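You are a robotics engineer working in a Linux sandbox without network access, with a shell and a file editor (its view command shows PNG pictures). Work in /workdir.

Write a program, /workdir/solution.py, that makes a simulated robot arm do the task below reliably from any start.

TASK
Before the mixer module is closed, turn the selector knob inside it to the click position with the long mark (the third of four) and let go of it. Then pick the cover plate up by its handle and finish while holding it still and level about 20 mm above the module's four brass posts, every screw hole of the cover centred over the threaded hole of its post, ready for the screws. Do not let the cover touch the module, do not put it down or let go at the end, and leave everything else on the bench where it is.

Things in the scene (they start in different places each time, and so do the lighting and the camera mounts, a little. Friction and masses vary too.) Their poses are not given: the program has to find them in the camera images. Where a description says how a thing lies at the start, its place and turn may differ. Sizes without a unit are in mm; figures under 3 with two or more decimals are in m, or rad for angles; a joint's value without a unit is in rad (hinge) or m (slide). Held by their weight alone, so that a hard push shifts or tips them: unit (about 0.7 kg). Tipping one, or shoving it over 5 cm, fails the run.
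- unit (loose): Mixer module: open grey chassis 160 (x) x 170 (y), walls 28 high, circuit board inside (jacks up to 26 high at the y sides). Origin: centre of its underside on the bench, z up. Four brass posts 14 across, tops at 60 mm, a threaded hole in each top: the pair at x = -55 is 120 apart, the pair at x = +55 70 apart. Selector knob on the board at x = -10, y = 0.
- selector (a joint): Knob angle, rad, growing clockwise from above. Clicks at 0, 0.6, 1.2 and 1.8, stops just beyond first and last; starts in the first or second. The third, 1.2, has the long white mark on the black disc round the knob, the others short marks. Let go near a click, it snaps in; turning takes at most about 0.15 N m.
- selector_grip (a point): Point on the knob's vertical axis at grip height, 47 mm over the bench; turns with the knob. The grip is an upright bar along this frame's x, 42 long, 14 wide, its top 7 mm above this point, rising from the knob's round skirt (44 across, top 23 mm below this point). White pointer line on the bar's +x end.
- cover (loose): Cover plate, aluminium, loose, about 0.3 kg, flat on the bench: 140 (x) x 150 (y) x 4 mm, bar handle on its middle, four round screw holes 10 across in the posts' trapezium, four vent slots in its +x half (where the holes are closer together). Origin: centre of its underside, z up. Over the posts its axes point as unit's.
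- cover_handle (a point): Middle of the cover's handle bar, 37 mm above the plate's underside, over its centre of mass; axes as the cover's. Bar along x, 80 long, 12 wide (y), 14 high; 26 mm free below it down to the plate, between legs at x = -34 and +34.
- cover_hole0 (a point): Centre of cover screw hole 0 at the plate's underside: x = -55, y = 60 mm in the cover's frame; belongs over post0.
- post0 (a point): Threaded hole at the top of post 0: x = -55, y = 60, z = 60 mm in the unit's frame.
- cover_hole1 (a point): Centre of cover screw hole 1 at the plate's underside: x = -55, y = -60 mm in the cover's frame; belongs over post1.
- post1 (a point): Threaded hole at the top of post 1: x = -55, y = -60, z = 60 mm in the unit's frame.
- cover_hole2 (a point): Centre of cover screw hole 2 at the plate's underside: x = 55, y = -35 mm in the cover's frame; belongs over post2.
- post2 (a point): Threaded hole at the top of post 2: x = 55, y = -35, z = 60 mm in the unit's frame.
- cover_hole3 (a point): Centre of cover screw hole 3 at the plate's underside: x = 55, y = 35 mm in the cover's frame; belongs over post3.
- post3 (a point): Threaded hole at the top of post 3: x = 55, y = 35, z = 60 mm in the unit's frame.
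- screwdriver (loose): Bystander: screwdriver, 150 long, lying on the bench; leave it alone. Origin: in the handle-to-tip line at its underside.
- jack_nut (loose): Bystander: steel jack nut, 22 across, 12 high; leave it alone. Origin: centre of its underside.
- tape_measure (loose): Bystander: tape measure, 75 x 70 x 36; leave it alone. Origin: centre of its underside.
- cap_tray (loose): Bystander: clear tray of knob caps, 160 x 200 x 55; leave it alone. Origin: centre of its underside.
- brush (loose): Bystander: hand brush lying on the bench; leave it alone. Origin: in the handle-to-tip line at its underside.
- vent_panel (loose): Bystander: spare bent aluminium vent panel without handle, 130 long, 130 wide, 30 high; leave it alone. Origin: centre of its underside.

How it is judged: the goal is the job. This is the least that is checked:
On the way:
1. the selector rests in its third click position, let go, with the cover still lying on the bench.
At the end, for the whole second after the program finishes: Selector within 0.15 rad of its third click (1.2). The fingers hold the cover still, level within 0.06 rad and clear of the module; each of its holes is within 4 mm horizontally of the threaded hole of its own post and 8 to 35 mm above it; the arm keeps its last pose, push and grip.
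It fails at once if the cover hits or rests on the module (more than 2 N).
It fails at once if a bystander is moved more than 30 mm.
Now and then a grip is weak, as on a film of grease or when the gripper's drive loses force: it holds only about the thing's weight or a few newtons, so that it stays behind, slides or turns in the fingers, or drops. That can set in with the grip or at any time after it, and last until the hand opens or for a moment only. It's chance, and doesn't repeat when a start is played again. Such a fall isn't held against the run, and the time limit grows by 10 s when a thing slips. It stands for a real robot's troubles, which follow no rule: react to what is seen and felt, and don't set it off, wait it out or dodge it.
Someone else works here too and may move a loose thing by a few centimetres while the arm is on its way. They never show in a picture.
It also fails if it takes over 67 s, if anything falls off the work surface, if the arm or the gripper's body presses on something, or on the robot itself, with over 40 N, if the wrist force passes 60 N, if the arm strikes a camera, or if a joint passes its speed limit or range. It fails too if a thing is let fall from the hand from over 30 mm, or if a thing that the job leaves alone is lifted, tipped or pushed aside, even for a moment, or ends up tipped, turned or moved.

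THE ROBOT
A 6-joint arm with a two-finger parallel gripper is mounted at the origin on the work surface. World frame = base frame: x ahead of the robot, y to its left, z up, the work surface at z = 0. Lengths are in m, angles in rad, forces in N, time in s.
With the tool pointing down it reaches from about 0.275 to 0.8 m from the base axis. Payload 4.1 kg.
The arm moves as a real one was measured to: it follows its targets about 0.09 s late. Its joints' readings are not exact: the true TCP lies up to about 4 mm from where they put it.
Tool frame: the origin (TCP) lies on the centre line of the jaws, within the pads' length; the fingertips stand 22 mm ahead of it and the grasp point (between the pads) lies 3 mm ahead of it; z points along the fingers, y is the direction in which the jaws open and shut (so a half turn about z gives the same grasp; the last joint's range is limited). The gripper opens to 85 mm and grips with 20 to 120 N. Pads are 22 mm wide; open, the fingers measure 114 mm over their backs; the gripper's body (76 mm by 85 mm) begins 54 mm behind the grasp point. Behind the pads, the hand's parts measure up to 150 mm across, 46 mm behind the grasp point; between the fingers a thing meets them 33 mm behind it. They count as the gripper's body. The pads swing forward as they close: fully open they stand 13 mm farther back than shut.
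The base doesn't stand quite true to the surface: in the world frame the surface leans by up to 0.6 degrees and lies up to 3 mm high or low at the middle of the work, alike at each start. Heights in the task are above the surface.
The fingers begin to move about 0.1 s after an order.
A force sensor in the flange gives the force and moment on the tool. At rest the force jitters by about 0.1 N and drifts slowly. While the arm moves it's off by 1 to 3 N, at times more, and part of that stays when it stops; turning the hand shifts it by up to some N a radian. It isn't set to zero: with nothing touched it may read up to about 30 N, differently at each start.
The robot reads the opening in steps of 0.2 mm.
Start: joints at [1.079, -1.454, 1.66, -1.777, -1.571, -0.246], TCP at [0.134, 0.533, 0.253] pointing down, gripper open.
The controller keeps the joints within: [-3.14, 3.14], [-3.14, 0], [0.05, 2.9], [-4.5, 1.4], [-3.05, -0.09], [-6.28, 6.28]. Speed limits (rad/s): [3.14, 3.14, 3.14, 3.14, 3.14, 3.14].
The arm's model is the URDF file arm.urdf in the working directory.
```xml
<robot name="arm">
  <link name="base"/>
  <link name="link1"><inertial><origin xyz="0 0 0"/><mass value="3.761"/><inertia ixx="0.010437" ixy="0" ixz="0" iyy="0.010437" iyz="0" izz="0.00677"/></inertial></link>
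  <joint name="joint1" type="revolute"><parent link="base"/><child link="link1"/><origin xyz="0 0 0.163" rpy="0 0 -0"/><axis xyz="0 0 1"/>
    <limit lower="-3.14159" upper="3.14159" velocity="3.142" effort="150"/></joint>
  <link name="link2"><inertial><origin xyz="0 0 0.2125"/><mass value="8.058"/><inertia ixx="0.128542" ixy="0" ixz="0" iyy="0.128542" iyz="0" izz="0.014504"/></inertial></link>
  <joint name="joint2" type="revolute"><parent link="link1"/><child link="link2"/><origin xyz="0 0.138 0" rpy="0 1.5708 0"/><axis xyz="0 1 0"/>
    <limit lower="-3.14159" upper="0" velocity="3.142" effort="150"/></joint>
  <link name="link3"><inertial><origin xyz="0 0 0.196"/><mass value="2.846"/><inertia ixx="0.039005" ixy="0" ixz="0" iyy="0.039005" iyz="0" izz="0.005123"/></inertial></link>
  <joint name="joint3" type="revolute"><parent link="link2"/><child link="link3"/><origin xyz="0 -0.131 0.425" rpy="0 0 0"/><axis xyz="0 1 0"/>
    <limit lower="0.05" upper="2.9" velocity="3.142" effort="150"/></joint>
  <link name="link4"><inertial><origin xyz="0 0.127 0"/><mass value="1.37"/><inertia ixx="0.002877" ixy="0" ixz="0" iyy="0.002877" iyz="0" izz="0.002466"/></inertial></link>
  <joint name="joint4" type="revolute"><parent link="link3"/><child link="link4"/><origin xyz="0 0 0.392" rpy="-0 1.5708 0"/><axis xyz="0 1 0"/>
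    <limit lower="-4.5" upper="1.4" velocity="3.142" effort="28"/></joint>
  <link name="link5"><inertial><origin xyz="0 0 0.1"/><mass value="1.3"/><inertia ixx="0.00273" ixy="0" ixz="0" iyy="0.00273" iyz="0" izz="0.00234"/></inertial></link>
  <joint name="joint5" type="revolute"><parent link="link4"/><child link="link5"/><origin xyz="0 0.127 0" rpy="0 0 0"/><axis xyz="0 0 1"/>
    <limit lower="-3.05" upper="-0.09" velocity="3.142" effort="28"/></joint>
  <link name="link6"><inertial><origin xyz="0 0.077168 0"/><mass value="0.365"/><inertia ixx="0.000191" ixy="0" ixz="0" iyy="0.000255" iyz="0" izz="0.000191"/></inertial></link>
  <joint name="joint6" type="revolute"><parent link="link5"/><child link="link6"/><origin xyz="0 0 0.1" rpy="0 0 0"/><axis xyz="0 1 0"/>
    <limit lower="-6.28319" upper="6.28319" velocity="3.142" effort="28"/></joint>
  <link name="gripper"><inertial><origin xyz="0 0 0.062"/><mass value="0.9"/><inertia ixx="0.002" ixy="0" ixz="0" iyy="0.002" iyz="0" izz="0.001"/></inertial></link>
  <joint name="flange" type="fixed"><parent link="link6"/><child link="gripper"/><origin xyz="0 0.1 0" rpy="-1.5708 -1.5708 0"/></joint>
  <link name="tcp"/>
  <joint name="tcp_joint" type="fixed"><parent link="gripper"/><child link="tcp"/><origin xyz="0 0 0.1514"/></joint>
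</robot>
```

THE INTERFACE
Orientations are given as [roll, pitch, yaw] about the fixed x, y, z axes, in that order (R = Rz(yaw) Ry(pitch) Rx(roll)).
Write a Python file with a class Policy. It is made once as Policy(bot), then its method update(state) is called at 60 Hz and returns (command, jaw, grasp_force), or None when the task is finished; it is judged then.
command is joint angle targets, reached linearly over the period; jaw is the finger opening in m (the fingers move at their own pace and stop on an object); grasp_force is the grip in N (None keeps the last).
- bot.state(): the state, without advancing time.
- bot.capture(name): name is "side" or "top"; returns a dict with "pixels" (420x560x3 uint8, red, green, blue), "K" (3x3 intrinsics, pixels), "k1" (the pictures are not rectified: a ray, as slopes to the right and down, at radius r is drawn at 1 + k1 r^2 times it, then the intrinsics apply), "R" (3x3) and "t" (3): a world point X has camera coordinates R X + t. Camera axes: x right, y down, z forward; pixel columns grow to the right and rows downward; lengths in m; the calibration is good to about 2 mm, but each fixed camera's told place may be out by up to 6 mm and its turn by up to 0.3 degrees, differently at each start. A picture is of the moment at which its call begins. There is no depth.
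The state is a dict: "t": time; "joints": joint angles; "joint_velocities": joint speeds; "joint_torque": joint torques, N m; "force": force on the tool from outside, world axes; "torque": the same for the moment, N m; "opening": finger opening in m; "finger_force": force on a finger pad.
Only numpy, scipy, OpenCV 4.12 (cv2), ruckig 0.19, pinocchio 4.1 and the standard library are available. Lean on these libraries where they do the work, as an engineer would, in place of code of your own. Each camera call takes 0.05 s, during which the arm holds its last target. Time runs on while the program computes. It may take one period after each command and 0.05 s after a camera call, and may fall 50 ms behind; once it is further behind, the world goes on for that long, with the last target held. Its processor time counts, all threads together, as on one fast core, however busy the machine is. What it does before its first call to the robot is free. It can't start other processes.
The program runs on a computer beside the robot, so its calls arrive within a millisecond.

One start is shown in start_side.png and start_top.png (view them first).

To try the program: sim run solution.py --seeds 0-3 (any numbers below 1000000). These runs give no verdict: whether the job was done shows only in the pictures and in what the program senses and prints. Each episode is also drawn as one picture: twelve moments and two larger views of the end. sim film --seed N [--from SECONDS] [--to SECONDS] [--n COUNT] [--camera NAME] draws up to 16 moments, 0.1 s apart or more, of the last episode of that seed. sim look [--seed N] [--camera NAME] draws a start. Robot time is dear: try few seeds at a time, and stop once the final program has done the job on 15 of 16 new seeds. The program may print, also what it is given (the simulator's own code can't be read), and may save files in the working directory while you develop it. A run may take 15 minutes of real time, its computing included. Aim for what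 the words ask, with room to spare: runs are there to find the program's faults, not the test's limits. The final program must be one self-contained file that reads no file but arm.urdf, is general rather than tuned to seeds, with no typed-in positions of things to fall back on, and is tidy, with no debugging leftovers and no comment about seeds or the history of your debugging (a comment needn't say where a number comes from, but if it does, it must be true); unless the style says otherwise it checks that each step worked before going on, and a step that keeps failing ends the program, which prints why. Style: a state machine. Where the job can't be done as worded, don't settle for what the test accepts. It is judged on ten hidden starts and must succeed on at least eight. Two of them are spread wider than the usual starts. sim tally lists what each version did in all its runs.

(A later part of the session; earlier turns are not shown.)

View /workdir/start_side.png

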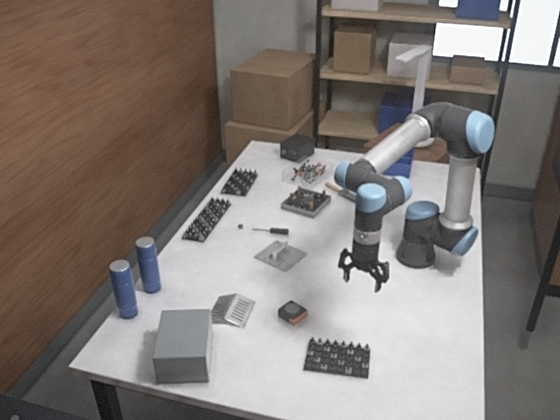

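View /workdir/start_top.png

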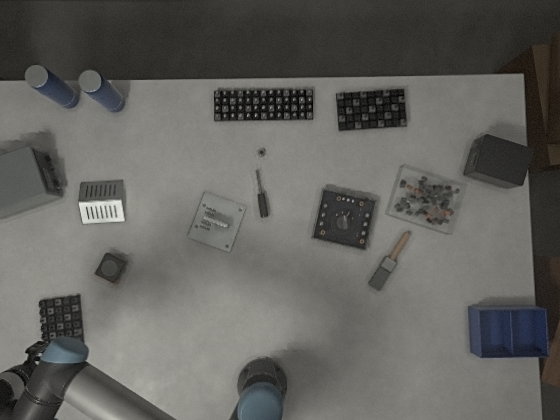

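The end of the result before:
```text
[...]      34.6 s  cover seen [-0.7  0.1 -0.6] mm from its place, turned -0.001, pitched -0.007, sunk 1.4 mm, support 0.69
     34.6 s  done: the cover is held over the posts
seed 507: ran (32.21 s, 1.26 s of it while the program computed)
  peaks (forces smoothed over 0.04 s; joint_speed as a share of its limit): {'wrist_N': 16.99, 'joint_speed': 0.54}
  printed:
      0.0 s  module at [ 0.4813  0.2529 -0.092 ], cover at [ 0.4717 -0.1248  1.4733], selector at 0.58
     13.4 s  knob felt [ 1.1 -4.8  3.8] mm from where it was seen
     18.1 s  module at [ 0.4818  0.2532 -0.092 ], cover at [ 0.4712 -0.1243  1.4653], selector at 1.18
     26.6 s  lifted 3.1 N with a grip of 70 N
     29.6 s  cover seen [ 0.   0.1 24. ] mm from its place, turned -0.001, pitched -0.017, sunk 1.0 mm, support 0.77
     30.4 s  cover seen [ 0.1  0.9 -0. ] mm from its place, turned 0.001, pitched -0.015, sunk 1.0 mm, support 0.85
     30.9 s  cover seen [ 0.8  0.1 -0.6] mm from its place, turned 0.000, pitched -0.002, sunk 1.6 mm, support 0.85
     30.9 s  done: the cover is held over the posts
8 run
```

```bash
cd /workdir; sim run solution.py --seeds 508-515; sim tally solution.py
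```

```text
seed 508: ran (35.01 s, 1.07 s of it while the program computed)
  peaks (forces smoothed over 0.04 s; joint_speed as a share of its limit): {'wrist_N': 17.79, 'joint_speed': 0.54}; upsets: ['unit was moved 34 mm at 2.1 s']
  printed:
      0.0 s  module at [ 0.6347 -0.1108  0.244 ], cover at [0.5625 0.2663 0.9737], selector at 0.04
      3.5 s  the knob was not where it had been seen
      4.6 s  module at [ 0.6022 -0.1018  0.245 ], cover at [0.5625 0.2663 0.9737], selector at 0.06
     16.9 s  knob felt [ 9.5 -1.7  0.4] mm from where it was seen
     22.0 s  module at [ 0.6021 -0.1028  0.245 ], cover at [0.5625 0.2663 0.9737], selector at 1.22
     29.9 s  lifted 2.7 N with a grip of 70 N
     32.3 s  cover seen [ 1.  -0.3 28.2] mm from its place, turned 0.000, pitched -0.015, sunk -3.3 mm, support 0.61
     33.1 s  cover seen [-2.1  0.8 -2.4] mm from its place, turned 0.000, pitched -0.015, sunk -0.9 mm, support 0.67
     33.7 s  cover seen [-0.1  0.2  1.1] mm from its place, turned -0.001, pitched -0.011, sunk -3.1 mm, support 0.67
     33.7 s  done: the cover is held over the posts
seed 509: ran (40.83 s, 1.14 s of it while the program computed)
  peaks (forces smoothed over 0.04 s; joint_speed as a share of its limit): {'wrist_N': 19.97, 'joint_speed': 0.54}
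  printed:
      0.0 s  module at [ 0.6053 -0.1317 -0.146 ], cover at [ 0.38    0.3536 -0.589 ], selector at 0.06
     14.0 s  knob felt [ 6.8 -0.4  0.2] mm from where it was seen
     19.1 s  module at [ 0.605  -0.1324 -0.15  ], cover at [ 0.3797  0.3532 -0.573 ], selector at 1.22
     27.0 s  lifted 3.4 N with a grip of 70 N
     28.9 s  the grip gave way during the carry
     35.3 s  lifted 4.4 N with a grip of 70 N
     38.1 s  cover seen [-1.3  0.3 24.4] mm from its place, turned 0.000, pitched 0.011, sunk 0.6 mm, support 0.58
     39.0 s  cover seen [-2.4  0.2  0.6] mm from its place, turned 0.000, pitched 0.000, sunk -0.0 mm, support 0.57
     39.5 s  cover seen [ 0.1 -0.1  0.3] mm from its place, turned 0.000, pitched 0.004, sunk 0.0 mm, support 0.56
     39.5 s  done: the cover is held over the posts
seed 510: ran (35.18 s, 0.78 s of it while the program computed)
  peaks (forces smoothed over 0.04 s; joint_speed as a share of its limit): {'wrist_N': 16.97, 'joint_speed': 0.54}
  printed:
      0.0 s  module at [ 0.6223 -0.0923  0.307 ], cover at [ 0.4463  0.2793 -1.9555], selector at 0.64
     13.3 s  knob felt [ 7.7 -4.   0.6] mm from where it was seen
     18.1 s  module at [ 0.6219 -0.0928  0.308 ], cover at [ 0.4463  0.2793 -1.9555], selector at 1.26
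     26.1 s  lifted 2.5 N with a grip of 17 N
     26.1 s  the grip did not bear the cover firmly
     29.2 s  lifted 3.7 N with a grip of 70 N
     32.5 s  cover seen [ 2.8  1.  26. ] mm from its place, turned 0.000, pitched 0.036, sunk -1.0 mm, support 0.52
     33.3 s  cover seen [-1.8 -0.4 -0.9] mm from its place, turned 0.000, pitched 0.041, sunk -0.1 mm, support 0.57
     33.9 s  cover seen [ 0.   0.1 -0.3] mm from its place, turned 0.001, pitched 0.043, sunk -0.2 mm, support 0.54
     33.9 s  done: the cover is held over the posts
seed 511: ran (33.19 s, 1.24 s of it while the program computed)
  peaks (forces smoothed over 0.04 s; joint_speed as a share of its limit): {'wrist_N': 17.07, 'joint_speed': 0.54}
  printed:
      0.0 s  module at [ 0.4408 -0.3048  0.296 ], cover at [ 0.5495  0.1013 -1.9635], selector at 0.64
     14.4 s  knob felt [ 0.   9.1 -0.9] mm from where it was seen
     18.9 s  module at [ 0.4405 -0.3055  0.3   ], cover at [ 0.5495  0.1013 -1.9635], selector at 1.22
     27.1 s  lifted 3.8 N with a grip of 70 N
     30.5 s  cover seen [-2.9 -0.4 27.7] mm from its place, turned 0.000, pitched 0.000, sunk -2.8 mm, support 0.77
     31.4 s  cover seen [ 1.3  0.1 -0.8] mm from its place, turned -0.000, pitched 0.009, sunk -2.0 mm, support 0.79
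     31.9 s  cover seen [ 0.7  0.7 -0.3] mm from its place, turned 0.001, pitched 0.015, sunk -2.1 mm, support 0.79
     31.9 s  done: the cover is held over the posts
seed 512: ran (33.01 s, 1.11 s of it while the program computed)
  peaks (forces smoothed over 0.04 s; joint_speed as a share of its limit): {'wrist_N': 17.75, 'joint_speed': 0.54}
  printed:
      0.0 s  module at [ 0.4905  0.3041 -0.219 ], cover at [ 0.5315 -0.3465  1.5308], selector at 0.56
     13.0 s  knob felt [-0.8  3.9  4.4] mm from where it was seen
     17.8 s  module at [ 0.4915  0.3043 -0.22  ], cover at [ 0.532  -0.3465  1.5308], selector at 1.14
     27.0 s  lifted 2.6 N with a grip of 71 N
     30.3 s  cover seen [ 0.2  1.1 25. ] mm from its place, turned -0.000, pitched -0.022, sunk -0.0 mm, support 0.83
     31.2 s  cover seen [-0.1 -0.2 -0.9] mm from its place, turned -0.000, pitched -0.011, sunk 0.9 mm, support 0.81
     31.7 s  cover seen [-0.2 -0.5  0.2] mm from its place, turned 0.001, pitched -0.017, sunk 0.3 mm, support 0.81
     31.7 s  done: the cover is held over the posts
seed 513: ran (35.97 s, 1.02 s of it while the program computed)
  peaks (forces smoothed over 0.04 s; joint_speed as a share of its limit): {'wrist_N': 17.71, 'joint_speed': 0.54}; upsets: ['unit was moved 31 mm at 2.1 s']
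  printed:
      0.0 s  module at [ 0.5156 -0.2277 -0.075 ], cover at [0.4937 0.2817 2.9867], selector at 0.58
      3.7 s  the knob was not where it had been seen
      4.7 s  module at [ 0.4848 -0.2247 -0.08  ], cover at [0.4937 0.2817 2.9867], selector at 0.60
     17.5 s  knob felt [-1.8 -0.  -0.4] mm from where it was seen
     22.0 s  module at [ 0.4867 -0.2252 -0.081 ], cover at [0.4937 0.2817 2.9867], selector at 1.18
     30.4 s  lifted 3.5 N with a grip of 70 N
     33.3 s  cover seen [ 5.8 -1.2 24. ] mm from its place, turned -0.001, pitched -0.013, sunk 1.0 mm, support 0.66
     34.1 s  cover seen [-1.7  0.8 -0. ] mm from its place, turned 0.001, pitched -0.006, sunk 1.0 mm, support 0.70
     34.7 s  cover seen [-1.1  0.4  0.2] mm from its place, turned 0.001, pitched -0.009, sunk 0.8 mm, support 0.70
     34.7 s  done: the cover is held over the posts
seed 514: ran (42.19 s, 1.26 s of it while the program computed)
  peaks (forces smoothed over 0.04 s; joint_speed as a share of its limit): {'wrist_N': 17.35, 'joint_speed': 0.54}
  printed:
      0.0 s  module at [0.4875 0.1911 0.226 ], cover at [ 0.5127 -0.2154  1.8846], selector at 0.62
     13.1 s  knob felt [-4.6  8.1  3.3] mm from where it was seen
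     17.8 s  module at [0.4887 0.1913 0.223 ], cover at [ 0.5126 -0.2149  1.8846], selector at 1.20
     26.2 s  lifted 2.4 N with a grip of 70 N
     29.3 s  cover seen [-2.8  0.1 25.3] mm from its place, turned 0.000, pitched 0.011, sunk -0.3 mm, support 0.64
     29.3 s  the grip gave way over the module
     36.4 s  lifted 3.6 N with a grip of 70 N
     39.5 s  cover seen [-5.  -0.6 24.3] mm from its place, turned 0.001, pitched 0.000, sunk 0.7 mm, support 0.60
     40.3 s  cover seen [-0.7  0.6 -1.6] mm from its place, turned -0.001, pitched 0.000, sunk 2.4 mm, support 0.58
     40.9 s  cover seen [-0.5  0.  -0.6] mm from its place, turned -0.000, pitched -0.009, sunk 2.1 mm, support 0.58
     40.9 s  done: the cover is held over the posts
seed 515: ran (36.53 s, 1.28 s of it while the program computed)
  peaks (forces smoothed over 0.04 s; joint_speed as a share of its limit): {'wrist_N': 18.58, 'joint_speed': 0.54}
  printed:
      0.0 s  module at [ 0.5695 -0.2595  0.18  ], cover at [ 0.4682  0.3432 -2.3082], selector at 0.06
     13.9 s  knob felt [-8.5  7.7 -0.6] mm from where it was seen
     18.8 s  module at [ 0.5692 -0.2608  0.184 ], cover at [ 0.4686  0.3428 -2.3082], selector at 1.18
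     27.1 s  lifted 1.2 N with a grip of 10 N
     27.1 s  the grip did not bear the cover firmly
     30.2 s  lifted 4.0 N with a grip of 70 N
     33.9 s  cover seen [ 4.4  1.1 22.6] mm from its place, turned 0.000, pitched 0.000, sunk 2.4 mm, support 0.72
     34.7 s  cover seen [-0.3 -0.7 -0.3] mm from its place, turned 0.000, pitched 0.002, sunk 2.6 mm, support 0.72
     35.2 s  cover seen [-0.3 -0.8  1.9] mm from its place, turned -0.001, pitched -0.004, sunk 0.6 mm, support 0.73
     35.2 s  done: the cover is held over the posts
seed 508 drawn, picture: /workdir/pics/film_121_508.png
seed 509 drawn, picture: /workdir/pics/film_121_509.png
seed 510 drawn, picture: /workdir/pics/film_121_510.png
seed 511 drawn, picture: /workdir/pics/film_121_511.png
seed 512 drawn, picture: /workdir/pics/film_121_512.png
seed 513 drawn, picture: /workdir/pics/film_121_513.png
seed 514 drawn, picture: /workdir/pics/film_121_514.png
seed 515 drawn, picture: /workdir/pics/film_121_515.png
8 run
version 1, dev/grab.py: 12 runs, on seeds 0-11; peak wrist force 0 N, highest fall 0 mm, largest shift of a thing to be left alone 0 mm
version 2, dev/draft.py: 4 runs, on seeds 0-3; peak wrist force 64 N, highest fall 0 mm, largest shift of a thing to be left alone 0 mm
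version 3, dev/run.py: 4 runs, on seeds 0-3; peak wrist force 17 N, highest fall 0 mm, largest shift of a thing to be left alone 0 mm
version 4, dev/run.py: 4 runs, on seeds 4-7; peak wrist force 18 N, highest fall 0 mm, largest shift of a thing to be left alone 0 mm
version 5, dev/run.py: 6 runs, on seeds 8-13; peak wrist force 18 N, highest fall 0 mm, largest shift of a thing to be left alone 0 mm
version 6, dev/grab.py: 41 runs, on seeds 100-139,410; peak wrist force 0 N, highest fall 0 mm, largest shift of a thing to be left alone 0 mm
version 7, dev/run2.py: 1 runs, on seeds 103; peak wrist force 17 N, highest fall 0 mm, largest shift of a thing to be left alone 0 mm
version 8, solution.py: 8 runs, on seeds 200-207; peak wrist force 48 N, highest fall 0 mm, largest shift of a thing to be left alone 0 mm
version 9, solution.py: 8 runs, on seeds 300-307; peak wrist force 19 N, highest fall 10 mm, largest shift of a thing to be left alone 35 mm
version 10, solution.py: 16 runs, on seeds 400-415; peak wrist force 20 N, highest fall 0 mm, largest shift of a thing to be left alone 0 mm
version 11, solution.py as it stands: 17 runs, on seeds 410,500-515; peak wrist force 20 N, highest fall 0 mm, largest shift of a thing to be left alone 0 mm
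```

View /workdir/pics/film_87_300.png

View /workdir/pics/film_121_510.png

```bash
cd /workdir; sim film --seed 300 --from 0 --to 36 --n 16 --camera top; sim look --seed 300 --camera top
```

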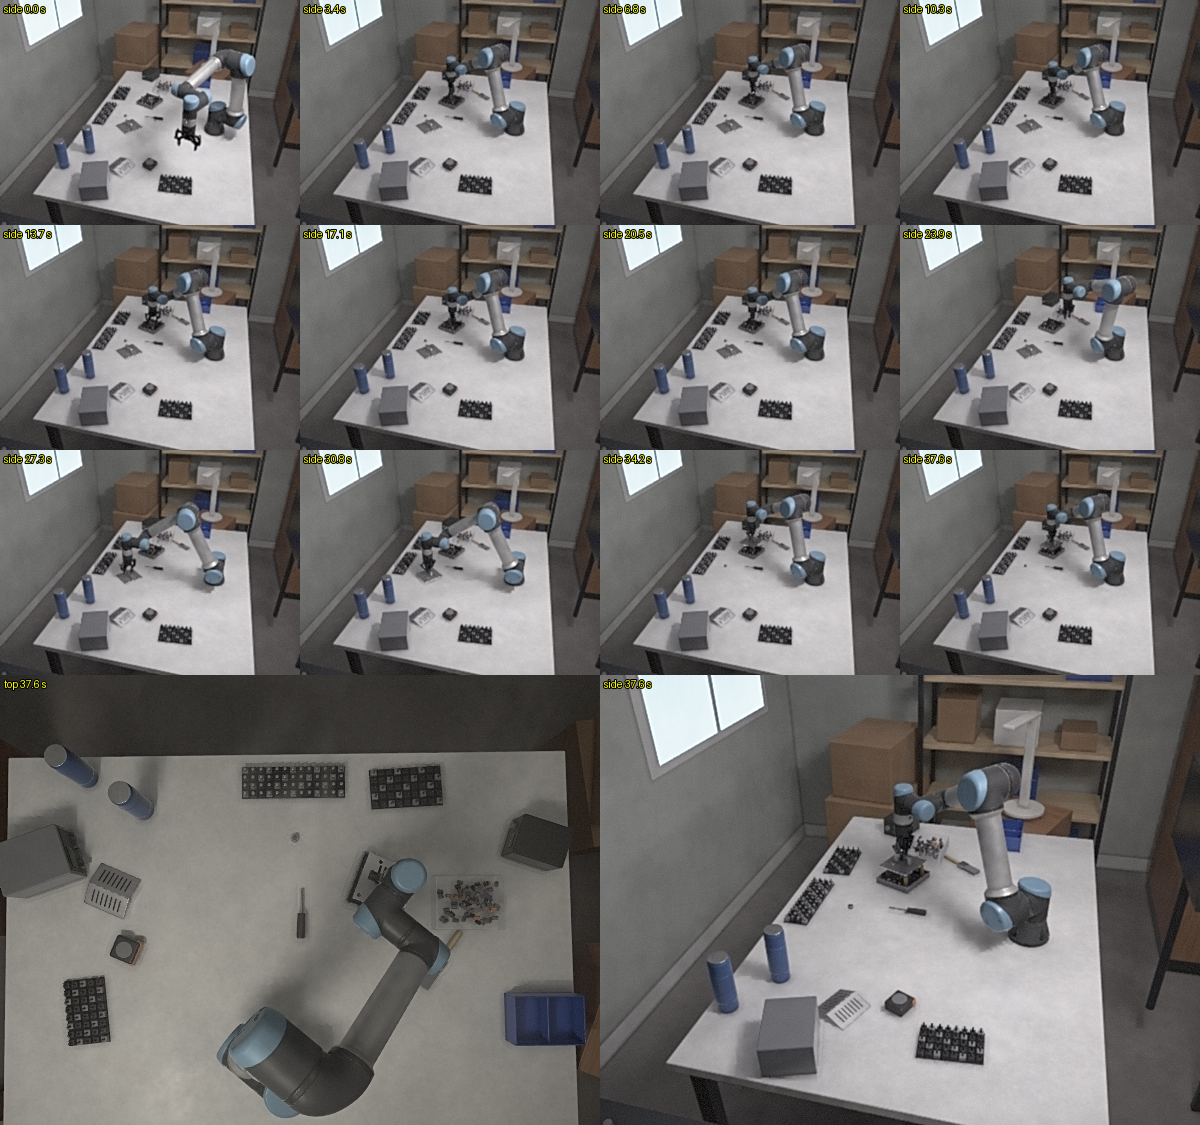

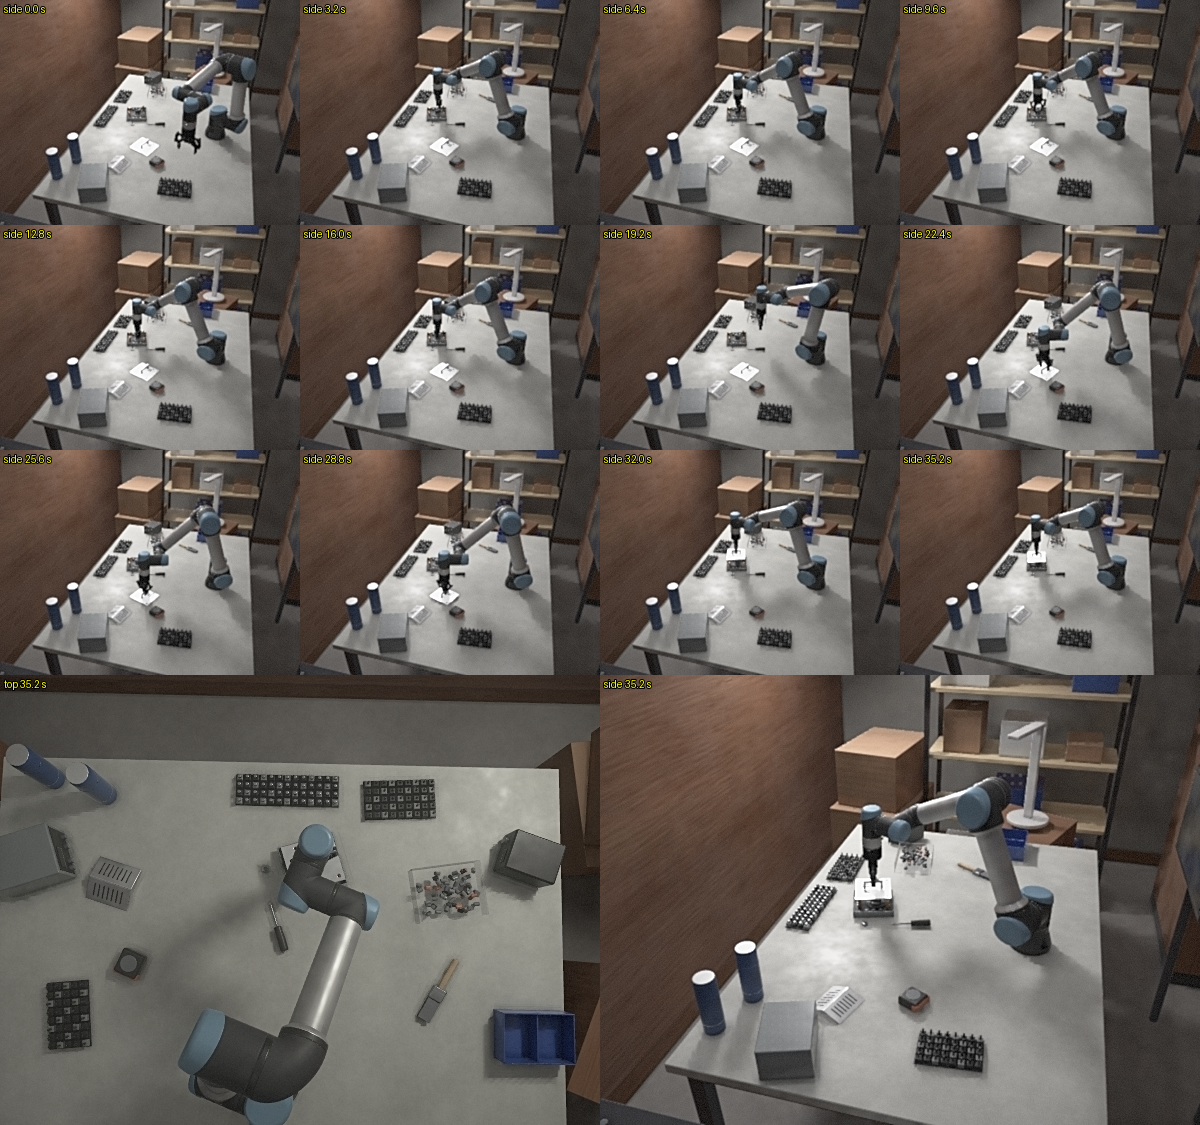

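```text
picture: /workdir/pics/part_2_300.png
picture: /workdir/pics/look_1.png
```

```bash
cd /workdir; python3 -c "
import cv2,numpy as np
a=cv2.imread('pics/look_1.png');b=cv2.imread('pics/film_87_300.png')[675:,:600];print(a.shape)
a=cv2.resize(a,(600,450),interpolation=cv2.INTER_CUBIC)
z=lambda i:cv2.resize(i[130:270,190:340],None,fx=6,fy=6,interpolation=cv2.INTER_CUBIC)
c=cv2.imread('pics/film_121_510.png')[855:935,835:915]
cv2.imwrite('/tmp/s.png',np.hstack([z(a),z(b)]));cv2.imwrite('/tmp/s1.png',cv2.resize(c,None,fx=10,fy=10,interpolation=cv2.INTER_CUBIC))"
```

View /tmp/s.png

View /tmp/s1.png

```text
(420, 560, 3)
```

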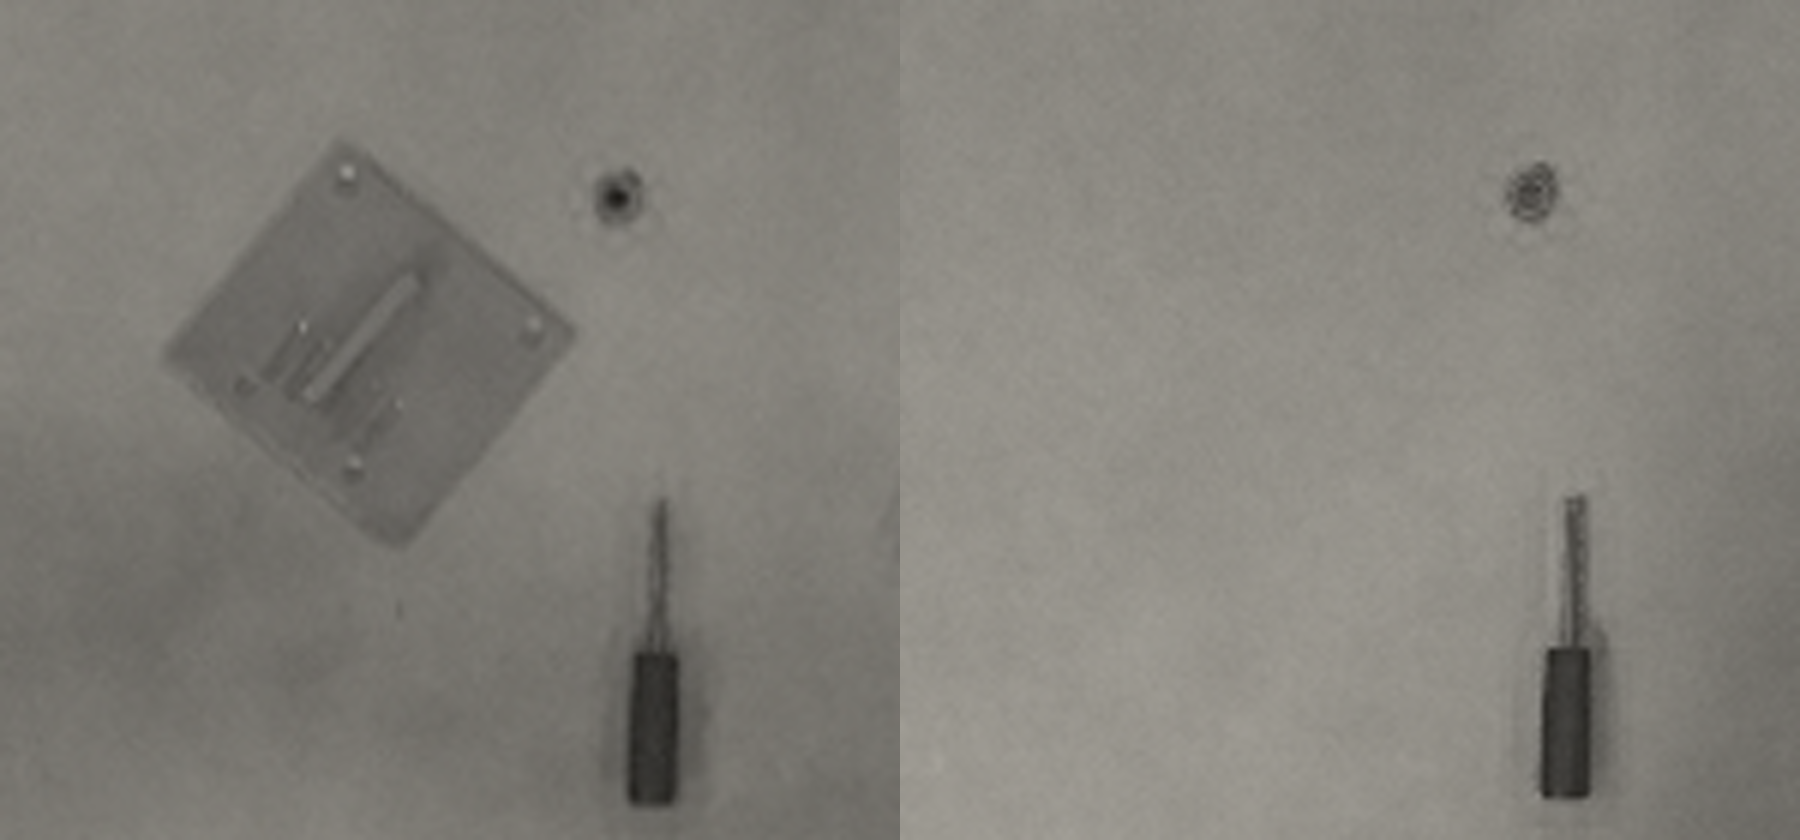

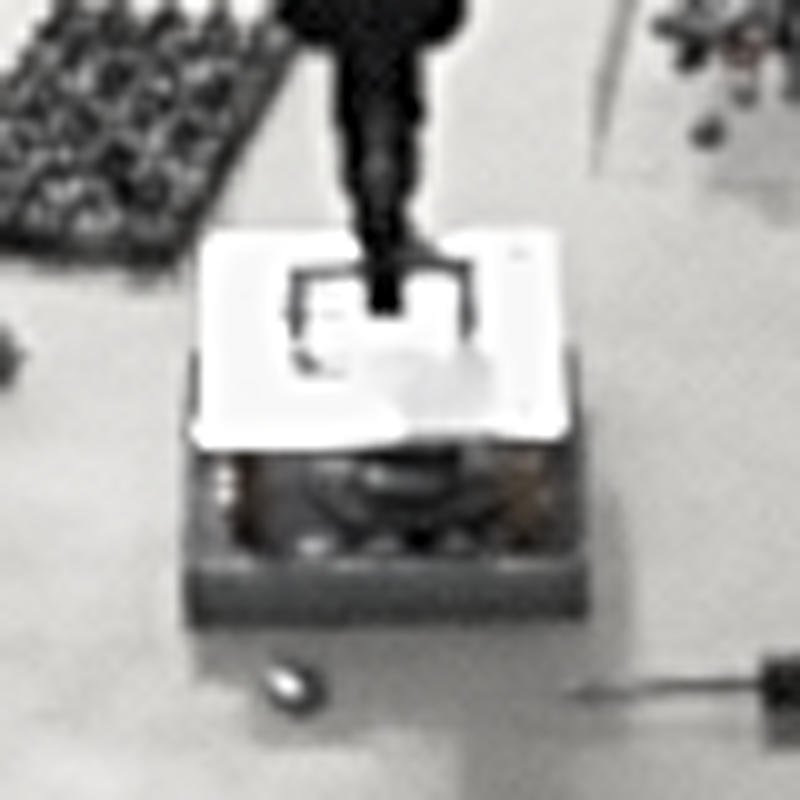

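```bash
cd /workdir; for s in 300 301 302 303 304 305 306 307; do p=$(sim look --seed $s --camera top | awk '{print $2}'); cp $p /tmp/l$s.png; done; python3 -c "
import cv2,numpy as np
R=[]
for s in range(300,308):
    a=cv2.resize(cv2.imread(f'/tmp/l{s}.png',0),(600,450),interpolation=cv2.INTER_CUBIC);b=cv2.imread(f'pics/film_87_{s}.png',0)[675:,:600]
    a=cv2.warpAffine(a,np.float32([[1,0,0],[0,1,0]]),(600,450))
    R.append(cv2.resize(np.dstack([a,a,b])[110:350,40:540],None,fx=1.8,fy=1.8,interpolation=cv2.INTER_CUBIC))
cv2.imwrite('/tmp/s.png',np.clip(np.vstack([np.hstack(R[i:i+2]) for i in range(0,8,2)])*1.4,0,255).astype('u1'))"
```

View /tmp/s.png

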